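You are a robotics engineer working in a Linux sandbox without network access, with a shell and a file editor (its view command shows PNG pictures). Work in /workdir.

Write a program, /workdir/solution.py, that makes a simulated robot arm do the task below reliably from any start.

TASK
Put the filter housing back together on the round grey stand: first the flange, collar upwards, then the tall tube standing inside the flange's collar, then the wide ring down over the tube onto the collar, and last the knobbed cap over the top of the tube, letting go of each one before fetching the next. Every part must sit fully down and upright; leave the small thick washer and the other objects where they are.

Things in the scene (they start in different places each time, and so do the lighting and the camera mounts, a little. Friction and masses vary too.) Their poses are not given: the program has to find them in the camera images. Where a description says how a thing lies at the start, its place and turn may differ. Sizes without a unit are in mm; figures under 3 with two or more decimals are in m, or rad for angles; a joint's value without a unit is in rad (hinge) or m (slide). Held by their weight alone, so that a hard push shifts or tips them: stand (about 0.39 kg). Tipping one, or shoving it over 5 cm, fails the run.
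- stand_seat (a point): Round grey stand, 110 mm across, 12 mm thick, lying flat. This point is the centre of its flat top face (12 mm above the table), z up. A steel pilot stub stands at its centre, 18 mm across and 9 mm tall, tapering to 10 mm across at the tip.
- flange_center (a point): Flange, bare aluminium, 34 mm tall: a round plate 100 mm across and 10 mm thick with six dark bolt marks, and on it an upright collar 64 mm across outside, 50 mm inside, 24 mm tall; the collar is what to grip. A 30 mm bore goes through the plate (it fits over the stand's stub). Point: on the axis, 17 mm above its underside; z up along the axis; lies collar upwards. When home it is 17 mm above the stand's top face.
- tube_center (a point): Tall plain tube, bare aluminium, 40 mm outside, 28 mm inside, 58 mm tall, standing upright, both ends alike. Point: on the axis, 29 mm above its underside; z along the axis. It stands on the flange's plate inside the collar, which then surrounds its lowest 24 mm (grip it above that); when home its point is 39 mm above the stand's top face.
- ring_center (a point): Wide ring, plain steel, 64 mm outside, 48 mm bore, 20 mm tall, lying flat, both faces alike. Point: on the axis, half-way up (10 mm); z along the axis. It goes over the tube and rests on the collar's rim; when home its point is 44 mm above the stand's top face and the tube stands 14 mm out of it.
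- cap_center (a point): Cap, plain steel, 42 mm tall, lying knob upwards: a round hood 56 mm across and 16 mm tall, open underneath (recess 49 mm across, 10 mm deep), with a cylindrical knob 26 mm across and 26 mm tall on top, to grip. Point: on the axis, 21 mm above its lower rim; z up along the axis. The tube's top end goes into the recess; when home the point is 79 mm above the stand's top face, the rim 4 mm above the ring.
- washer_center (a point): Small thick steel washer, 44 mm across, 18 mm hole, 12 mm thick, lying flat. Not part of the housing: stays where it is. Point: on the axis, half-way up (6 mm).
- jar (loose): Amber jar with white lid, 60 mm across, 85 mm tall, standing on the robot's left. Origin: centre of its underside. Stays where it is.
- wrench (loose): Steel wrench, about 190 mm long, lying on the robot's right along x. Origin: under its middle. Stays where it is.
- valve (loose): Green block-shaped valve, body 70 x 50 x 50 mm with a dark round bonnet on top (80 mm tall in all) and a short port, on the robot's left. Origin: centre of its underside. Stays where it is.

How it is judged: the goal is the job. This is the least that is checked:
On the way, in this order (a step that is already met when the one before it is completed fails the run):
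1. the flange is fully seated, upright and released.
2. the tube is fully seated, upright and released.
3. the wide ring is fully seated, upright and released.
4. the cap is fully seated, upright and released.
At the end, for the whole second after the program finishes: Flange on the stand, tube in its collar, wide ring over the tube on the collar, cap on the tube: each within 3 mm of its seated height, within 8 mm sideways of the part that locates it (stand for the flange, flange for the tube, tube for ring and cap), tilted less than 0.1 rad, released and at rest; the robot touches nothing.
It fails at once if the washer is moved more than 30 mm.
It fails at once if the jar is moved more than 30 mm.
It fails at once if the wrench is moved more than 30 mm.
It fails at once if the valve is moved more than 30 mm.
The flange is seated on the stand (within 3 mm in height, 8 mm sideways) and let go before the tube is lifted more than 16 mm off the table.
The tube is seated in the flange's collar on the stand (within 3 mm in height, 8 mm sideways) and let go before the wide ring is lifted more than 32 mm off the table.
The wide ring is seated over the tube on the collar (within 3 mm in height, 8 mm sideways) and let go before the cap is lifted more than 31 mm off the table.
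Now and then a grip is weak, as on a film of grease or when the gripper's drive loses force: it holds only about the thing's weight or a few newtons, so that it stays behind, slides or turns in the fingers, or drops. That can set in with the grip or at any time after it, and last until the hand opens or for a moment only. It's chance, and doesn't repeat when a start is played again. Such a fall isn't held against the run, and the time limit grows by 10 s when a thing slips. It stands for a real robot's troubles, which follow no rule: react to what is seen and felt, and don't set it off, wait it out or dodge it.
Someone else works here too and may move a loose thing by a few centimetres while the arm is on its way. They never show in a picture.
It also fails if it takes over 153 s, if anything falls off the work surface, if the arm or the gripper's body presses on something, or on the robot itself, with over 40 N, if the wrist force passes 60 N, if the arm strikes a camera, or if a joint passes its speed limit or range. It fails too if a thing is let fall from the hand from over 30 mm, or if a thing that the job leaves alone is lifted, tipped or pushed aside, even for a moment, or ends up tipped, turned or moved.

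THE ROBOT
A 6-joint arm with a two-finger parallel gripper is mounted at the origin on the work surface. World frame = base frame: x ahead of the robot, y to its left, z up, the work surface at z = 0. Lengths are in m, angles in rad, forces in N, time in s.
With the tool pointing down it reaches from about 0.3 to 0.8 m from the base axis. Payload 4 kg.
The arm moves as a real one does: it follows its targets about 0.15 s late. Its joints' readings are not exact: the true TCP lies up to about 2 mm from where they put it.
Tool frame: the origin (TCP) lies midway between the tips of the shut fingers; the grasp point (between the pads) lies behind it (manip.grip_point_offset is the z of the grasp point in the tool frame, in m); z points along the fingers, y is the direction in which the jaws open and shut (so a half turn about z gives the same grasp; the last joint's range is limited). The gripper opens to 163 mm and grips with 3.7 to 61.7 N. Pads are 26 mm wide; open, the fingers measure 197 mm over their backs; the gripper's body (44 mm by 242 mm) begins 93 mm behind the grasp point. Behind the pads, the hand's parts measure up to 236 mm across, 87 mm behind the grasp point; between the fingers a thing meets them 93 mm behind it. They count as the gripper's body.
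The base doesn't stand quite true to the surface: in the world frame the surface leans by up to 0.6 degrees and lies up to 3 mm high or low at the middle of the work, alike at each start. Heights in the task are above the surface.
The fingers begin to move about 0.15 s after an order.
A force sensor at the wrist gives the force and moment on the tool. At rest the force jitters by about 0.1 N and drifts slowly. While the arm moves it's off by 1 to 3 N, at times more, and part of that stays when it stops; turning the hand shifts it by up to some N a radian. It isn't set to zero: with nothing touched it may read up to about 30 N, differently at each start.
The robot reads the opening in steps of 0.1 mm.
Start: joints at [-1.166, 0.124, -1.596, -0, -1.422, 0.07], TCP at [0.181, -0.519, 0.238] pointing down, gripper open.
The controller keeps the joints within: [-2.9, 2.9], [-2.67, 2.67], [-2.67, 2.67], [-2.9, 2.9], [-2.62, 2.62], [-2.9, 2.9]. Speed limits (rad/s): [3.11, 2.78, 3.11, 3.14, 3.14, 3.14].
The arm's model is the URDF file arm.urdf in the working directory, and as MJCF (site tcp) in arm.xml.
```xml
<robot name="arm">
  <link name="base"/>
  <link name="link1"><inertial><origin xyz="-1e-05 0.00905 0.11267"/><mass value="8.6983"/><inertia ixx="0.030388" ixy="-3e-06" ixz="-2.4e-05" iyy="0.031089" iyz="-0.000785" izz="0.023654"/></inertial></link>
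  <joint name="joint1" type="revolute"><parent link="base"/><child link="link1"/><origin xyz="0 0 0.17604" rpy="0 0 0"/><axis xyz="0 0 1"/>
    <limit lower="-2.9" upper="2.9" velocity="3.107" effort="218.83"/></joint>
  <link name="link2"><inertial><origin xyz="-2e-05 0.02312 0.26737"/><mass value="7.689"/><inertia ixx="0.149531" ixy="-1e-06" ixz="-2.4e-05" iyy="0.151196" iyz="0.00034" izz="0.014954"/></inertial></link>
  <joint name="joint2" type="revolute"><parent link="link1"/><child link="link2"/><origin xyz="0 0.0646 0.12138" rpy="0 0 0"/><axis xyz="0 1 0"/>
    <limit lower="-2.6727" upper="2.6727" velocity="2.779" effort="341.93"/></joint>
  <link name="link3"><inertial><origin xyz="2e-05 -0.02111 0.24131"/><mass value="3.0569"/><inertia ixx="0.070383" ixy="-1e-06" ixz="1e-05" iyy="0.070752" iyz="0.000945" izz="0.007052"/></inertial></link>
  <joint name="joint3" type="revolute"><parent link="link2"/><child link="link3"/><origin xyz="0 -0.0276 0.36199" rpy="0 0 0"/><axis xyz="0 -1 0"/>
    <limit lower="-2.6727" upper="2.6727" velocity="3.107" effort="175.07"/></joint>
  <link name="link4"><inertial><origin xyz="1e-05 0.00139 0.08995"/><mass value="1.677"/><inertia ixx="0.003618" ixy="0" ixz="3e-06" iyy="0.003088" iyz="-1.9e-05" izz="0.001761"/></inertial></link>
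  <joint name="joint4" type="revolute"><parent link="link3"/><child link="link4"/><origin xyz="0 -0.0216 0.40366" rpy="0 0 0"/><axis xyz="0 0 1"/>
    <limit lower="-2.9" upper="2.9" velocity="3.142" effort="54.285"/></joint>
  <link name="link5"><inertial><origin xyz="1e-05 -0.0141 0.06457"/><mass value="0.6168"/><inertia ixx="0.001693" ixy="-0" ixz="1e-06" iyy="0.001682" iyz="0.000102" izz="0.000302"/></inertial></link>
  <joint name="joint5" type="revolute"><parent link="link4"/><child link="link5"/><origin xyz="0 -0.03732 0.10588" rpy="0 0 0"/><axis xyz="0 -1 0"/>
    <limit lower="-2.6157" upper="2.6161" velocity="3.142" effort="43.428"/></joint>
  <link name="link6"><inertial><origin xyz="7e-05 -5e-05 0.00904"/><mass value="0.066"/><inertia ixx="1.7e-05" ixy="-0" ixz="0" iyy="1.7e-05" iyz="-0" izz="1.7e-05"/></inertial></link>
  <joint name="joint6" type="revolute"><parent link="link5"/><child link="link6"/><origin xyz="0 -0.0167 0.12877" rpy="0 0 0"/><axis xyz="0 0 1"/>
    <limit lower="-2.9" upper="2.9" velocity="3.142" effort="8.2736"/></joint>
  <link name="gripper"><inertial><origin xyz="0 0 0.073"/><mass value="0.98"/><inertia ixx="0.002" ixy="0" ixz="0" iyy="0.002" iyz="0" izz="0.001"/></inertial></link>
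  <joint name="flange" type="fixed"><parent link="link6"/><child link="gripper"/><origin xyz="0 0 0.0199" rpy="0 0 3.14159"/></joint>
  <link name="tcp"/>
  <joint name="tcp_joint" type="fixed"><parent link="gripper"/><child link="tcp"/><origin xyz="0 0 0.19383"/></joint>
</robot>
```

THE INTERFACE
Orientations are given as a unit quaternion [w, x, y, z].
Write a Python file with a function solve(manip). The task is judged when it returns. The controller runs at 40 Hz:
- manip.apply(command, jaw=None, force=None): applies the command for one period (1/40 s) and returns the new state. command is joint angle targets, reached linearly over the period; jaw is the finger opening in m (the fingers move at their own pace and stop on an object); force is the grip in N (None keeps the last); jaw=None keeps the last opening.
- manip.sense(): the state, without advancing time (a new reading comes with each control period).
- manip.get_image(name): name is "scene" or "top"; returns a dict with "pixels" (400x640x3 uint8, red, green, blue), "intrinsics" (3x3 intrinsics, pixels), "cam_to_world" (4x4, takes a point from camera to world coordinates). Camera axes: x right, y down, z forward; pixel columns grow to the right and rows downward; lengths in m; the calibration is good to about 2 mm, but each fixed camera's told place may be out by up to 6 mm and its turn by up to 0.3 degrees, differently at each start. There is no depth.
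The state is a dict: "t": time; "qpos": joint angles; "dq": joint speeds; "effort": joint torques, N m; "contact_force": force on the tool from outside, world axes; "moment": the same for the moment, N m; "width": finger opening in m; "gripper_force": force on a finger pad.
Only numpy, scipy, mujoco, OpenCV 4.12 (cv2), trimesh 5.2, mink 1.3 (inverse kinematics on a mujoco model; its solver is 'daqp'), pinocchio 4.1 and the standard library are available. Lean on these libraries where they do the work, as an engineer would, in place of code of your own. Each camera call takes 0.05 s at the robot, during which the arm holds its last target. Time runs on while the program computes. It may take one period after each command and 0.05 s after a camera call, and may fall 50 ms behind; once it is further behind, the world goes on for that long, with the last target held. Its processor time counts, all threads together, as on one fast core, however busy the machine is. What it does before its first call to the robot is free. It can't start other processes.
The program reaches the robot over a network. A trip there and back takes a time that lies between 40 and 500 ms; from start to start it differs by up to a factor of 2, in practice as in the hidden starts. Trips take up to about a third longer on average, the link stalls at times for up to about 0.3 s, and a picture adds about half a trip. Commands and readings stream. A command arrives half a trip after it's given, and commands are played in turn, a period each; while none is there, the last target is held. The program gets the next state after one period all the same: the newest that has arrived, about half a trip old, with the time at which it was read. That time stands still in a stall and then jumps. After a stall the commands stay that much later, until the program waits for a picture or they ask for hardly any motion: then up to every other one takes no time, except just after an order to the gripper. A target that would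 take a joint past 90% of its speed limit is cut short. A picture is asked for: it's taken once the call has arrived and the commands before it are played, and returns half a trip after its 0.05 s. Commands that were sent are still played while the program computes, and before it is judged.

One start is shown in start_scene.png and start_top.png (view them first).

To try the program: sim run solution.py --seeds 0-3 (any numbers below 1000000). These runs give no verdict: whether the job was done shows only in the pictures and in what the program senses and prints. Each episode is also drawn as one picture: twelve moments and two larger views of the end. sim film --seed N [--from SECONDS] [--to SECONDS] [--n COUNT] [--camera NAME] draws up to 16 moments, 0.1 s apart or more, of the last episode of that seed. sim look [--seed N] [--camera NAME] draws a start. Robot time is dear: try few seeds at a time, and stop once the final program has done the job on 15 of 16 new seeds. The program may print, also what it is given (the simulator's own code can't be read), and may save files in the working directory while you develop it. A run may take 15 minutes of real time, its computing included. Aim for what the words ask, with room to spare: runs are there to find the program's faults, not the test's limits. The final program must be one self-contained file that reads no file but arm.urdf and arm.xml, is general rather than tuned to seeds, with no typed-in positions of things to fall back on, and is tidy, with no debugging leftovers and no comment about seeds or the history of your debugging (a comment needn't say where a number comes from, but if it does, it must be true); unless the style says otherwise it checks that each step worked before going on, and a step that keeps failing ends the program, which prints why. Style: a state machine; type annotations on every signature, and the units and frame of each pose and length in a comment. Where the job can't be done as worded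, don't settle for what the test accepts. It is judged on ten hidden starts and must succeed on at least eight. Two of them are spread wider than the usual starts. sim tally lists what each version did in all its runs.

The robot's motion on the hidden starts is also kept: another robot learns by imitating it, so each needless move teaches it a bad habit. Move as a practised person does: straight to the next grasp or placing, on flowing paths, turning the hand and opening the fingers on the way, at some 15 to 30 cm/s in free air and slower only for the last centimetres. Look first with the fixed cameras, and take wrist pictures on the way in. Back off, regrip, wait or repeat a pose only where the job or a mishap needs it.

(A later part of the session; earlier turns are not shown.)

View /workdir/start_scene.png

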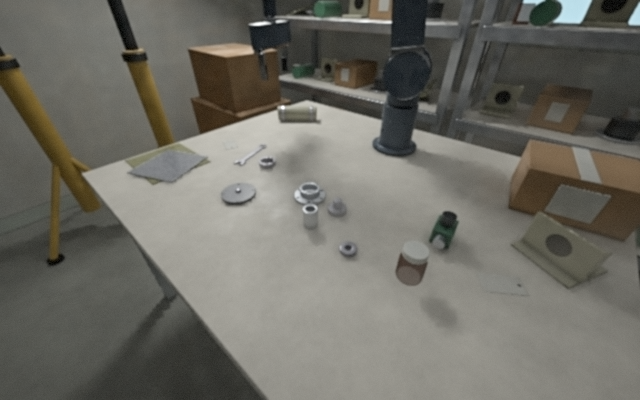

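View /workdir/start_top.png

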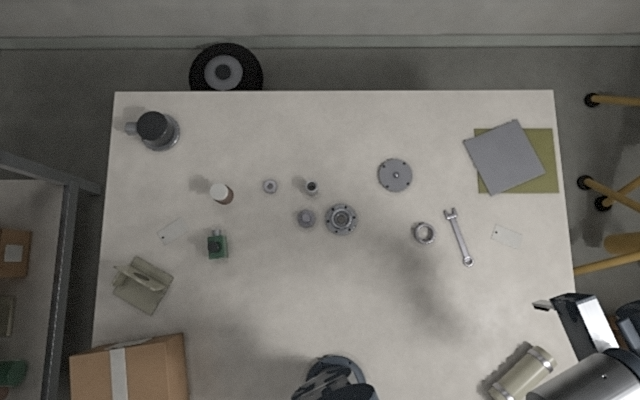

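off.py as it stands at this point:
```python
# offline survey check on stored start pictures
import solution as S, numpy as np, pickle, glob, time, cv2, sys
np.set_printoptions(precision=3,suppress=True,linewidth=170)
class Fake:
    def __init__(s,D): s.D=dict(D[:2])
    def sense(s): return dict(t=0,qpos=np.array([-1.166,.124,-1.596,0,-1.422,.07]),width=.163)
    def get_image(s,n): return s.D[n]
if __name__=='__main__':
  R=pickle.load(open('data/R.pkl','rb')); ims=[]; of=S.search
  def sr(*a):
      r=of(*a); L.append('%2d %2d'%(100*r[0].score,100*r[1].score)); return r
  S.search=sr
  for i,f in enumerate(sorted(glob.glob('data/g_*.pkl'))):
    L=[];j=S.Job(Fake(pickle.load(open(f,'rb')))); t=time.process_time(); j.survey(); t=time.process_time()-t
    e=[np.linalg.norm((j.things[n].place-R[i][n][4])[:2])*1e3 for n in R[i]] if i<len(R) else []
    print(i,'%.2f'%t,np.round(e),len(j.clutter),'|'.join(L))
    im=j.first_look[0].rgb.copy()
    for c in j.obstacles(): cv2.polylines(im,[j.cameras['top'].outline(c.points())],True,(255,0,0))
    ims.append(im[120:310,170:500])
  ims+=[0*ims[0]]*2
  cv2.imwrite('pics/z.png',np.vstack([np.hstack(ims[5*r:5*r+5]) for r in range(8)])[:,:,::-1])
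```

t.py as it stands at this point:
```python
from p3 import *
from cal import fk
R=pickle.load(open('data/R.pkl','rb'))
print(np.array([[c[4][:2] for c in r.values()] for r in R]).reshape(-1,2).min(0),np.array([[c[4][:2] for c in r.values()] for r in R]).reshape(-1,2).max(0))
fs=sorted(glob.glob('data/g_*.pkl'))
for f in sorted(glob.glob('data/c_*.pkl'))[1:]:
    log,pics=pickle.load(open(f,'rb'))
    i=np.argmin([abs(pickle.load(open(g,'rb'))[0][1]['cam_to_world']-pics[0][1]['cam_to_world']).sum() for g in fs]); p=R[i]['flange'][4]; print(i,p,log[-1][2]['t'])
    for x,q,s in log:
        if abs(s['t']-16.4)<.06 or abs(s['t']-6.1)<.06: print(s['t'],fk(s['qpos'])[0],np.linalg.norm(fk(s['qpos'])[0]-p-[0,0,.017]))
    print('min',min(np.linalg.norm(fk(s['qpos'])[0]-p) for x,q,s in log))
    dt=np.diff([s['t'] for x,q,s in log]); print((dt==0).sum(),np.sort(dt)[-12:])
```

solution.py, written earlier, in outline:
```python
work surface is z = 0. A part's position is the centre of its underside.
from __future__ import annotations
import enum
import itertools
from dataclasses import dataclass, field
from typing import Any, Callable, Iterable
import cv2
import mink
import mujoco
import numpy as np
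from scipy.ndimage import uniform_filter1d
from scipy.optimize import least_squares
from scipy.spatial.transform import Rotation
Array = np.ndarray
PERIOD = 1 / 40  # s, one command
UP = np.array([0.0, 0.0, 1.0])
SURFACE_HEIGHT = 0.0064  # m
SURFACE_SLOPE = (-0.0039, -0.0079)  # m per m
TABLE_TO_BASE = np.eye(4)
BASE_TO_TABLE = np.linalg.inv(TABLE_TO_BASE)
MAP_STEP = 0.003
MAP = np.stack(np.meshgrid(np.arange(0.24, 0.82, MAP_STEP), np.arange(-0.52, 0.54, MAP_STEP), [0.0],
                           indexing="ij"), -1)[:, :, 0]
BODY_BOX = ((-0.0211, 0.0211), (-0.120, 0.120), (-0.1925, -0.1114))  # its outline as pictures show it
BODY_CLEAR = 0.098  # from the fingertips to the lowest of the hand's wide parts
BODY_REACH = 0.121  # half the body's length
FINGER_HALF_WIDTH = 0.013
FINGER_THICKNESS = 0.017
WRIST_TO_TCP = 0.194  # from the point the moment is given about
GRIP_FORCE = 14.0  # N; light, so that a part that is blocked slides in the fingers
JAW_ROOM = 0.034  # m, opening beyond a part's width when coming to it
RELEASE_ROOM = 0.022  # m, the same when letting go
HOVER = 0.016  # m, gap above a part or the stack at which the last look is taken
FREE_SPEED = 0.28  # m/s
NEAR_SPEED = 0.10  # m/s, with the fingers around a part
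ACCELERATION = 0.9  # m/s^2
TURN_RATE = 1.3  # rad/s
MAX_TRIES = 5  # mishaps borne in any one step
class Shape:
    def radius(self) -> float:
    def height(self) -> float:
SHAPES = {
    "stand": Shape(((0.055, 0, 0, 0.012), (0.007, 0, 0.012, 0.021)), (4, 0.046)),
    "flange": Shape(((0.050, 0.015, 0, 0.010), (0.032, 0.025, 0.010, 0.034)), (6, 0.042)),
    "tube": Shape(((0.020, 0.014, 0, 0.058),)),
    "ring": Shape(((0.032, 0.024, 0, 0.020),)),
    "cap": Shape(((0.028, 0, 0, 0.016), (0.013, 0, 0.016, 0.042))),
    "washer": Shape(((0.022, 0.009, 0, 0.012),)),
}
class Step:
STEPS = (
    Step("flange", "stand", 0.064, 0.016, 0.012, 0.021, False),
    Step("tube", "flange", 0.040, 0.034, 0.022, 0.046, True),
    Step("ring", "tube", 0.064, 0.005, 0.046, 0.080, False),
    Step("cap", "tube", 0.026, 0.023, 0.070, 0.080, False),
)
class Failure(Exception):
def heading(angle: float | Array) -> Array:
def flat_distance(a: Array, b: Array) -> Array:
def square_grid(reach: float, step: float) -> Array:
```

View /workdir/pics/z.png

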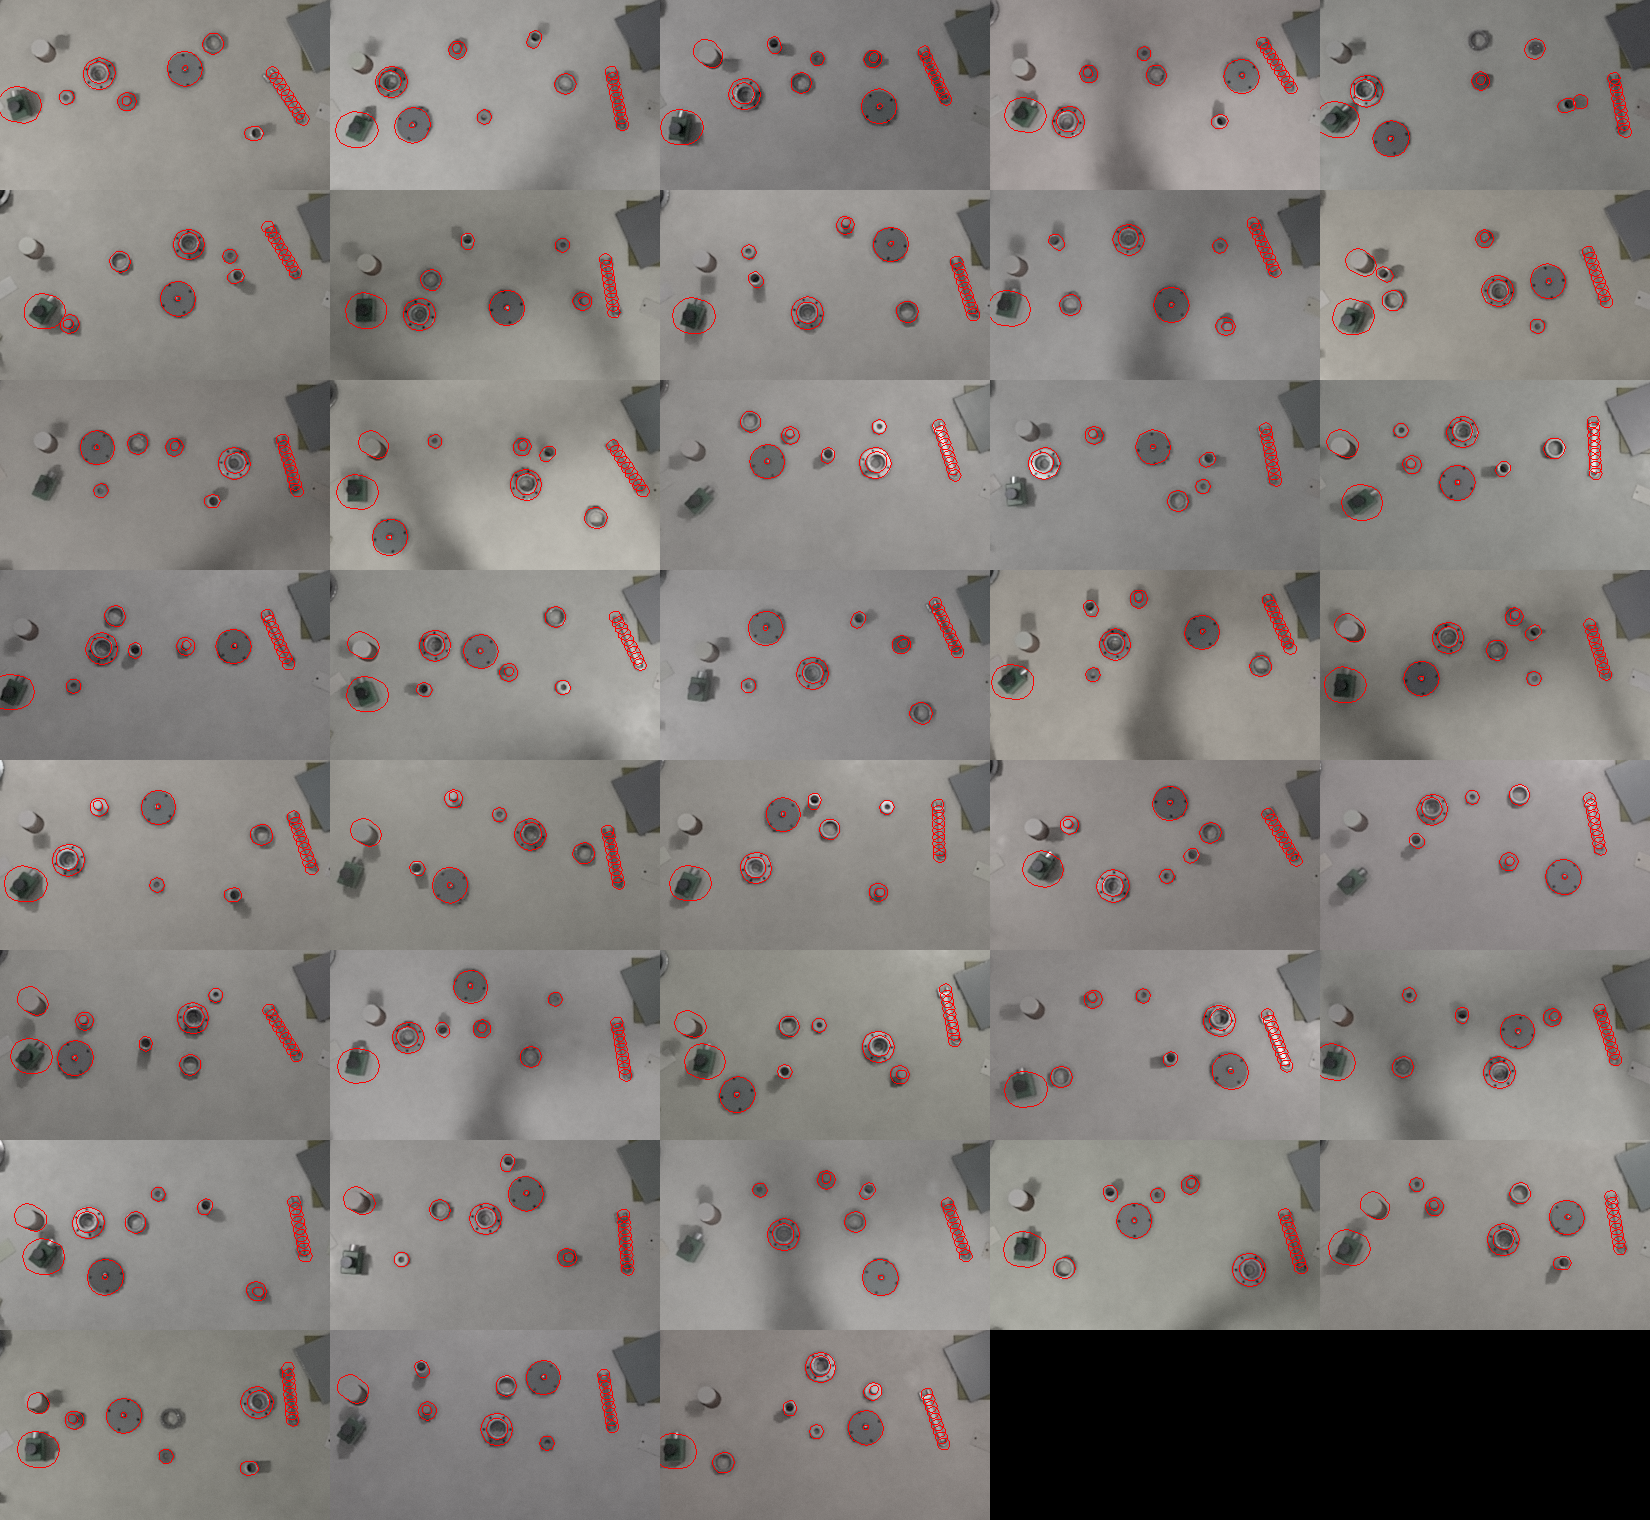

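```bash
cd /workdir; cat > t.py <<'E'
from off import *
from solution import *
R=pickle.load(open('data/R.pkl','rb')); ims=[]; data=[]
for i,f in enumerate(sorted(glob.glob('data/g_*.pkl'))):
    j=Job(Fake(pickle.load(open(f,'rb')))); top,scene=j.first_look; row=[]
    for pic in (top,scene):
        c=cv2.GaussianBlur(sample(pic.rgb,pic.camera.project(MAP+.035*UP)).astype(np.float32),(0,0),1.5)+8
        t=np.log(c[...,0]/c[...,1]); t-=np.median(t); row.append(t[:,220:])
    t=np.hstack(row); ims.append(np.dstack([np.clip(-t*0,0,1),np.clip(-t*4,0,1),np.clip(t*4,0,1)])*255)
ims+=[0*ims[0]]*4
cv2.imwrite('pics/z.png',np.vstack([np.hstack(ims[7*r:7*r+7]) for r in range(6)]))
E
python t.py
```

View /workdir/pics/z.png

```text
[ WARN:0@1.067] global loadsave.cpp:1063 imwrite_ Unsupported depth image for selected encoder is fallbacked to CV_8U.
```

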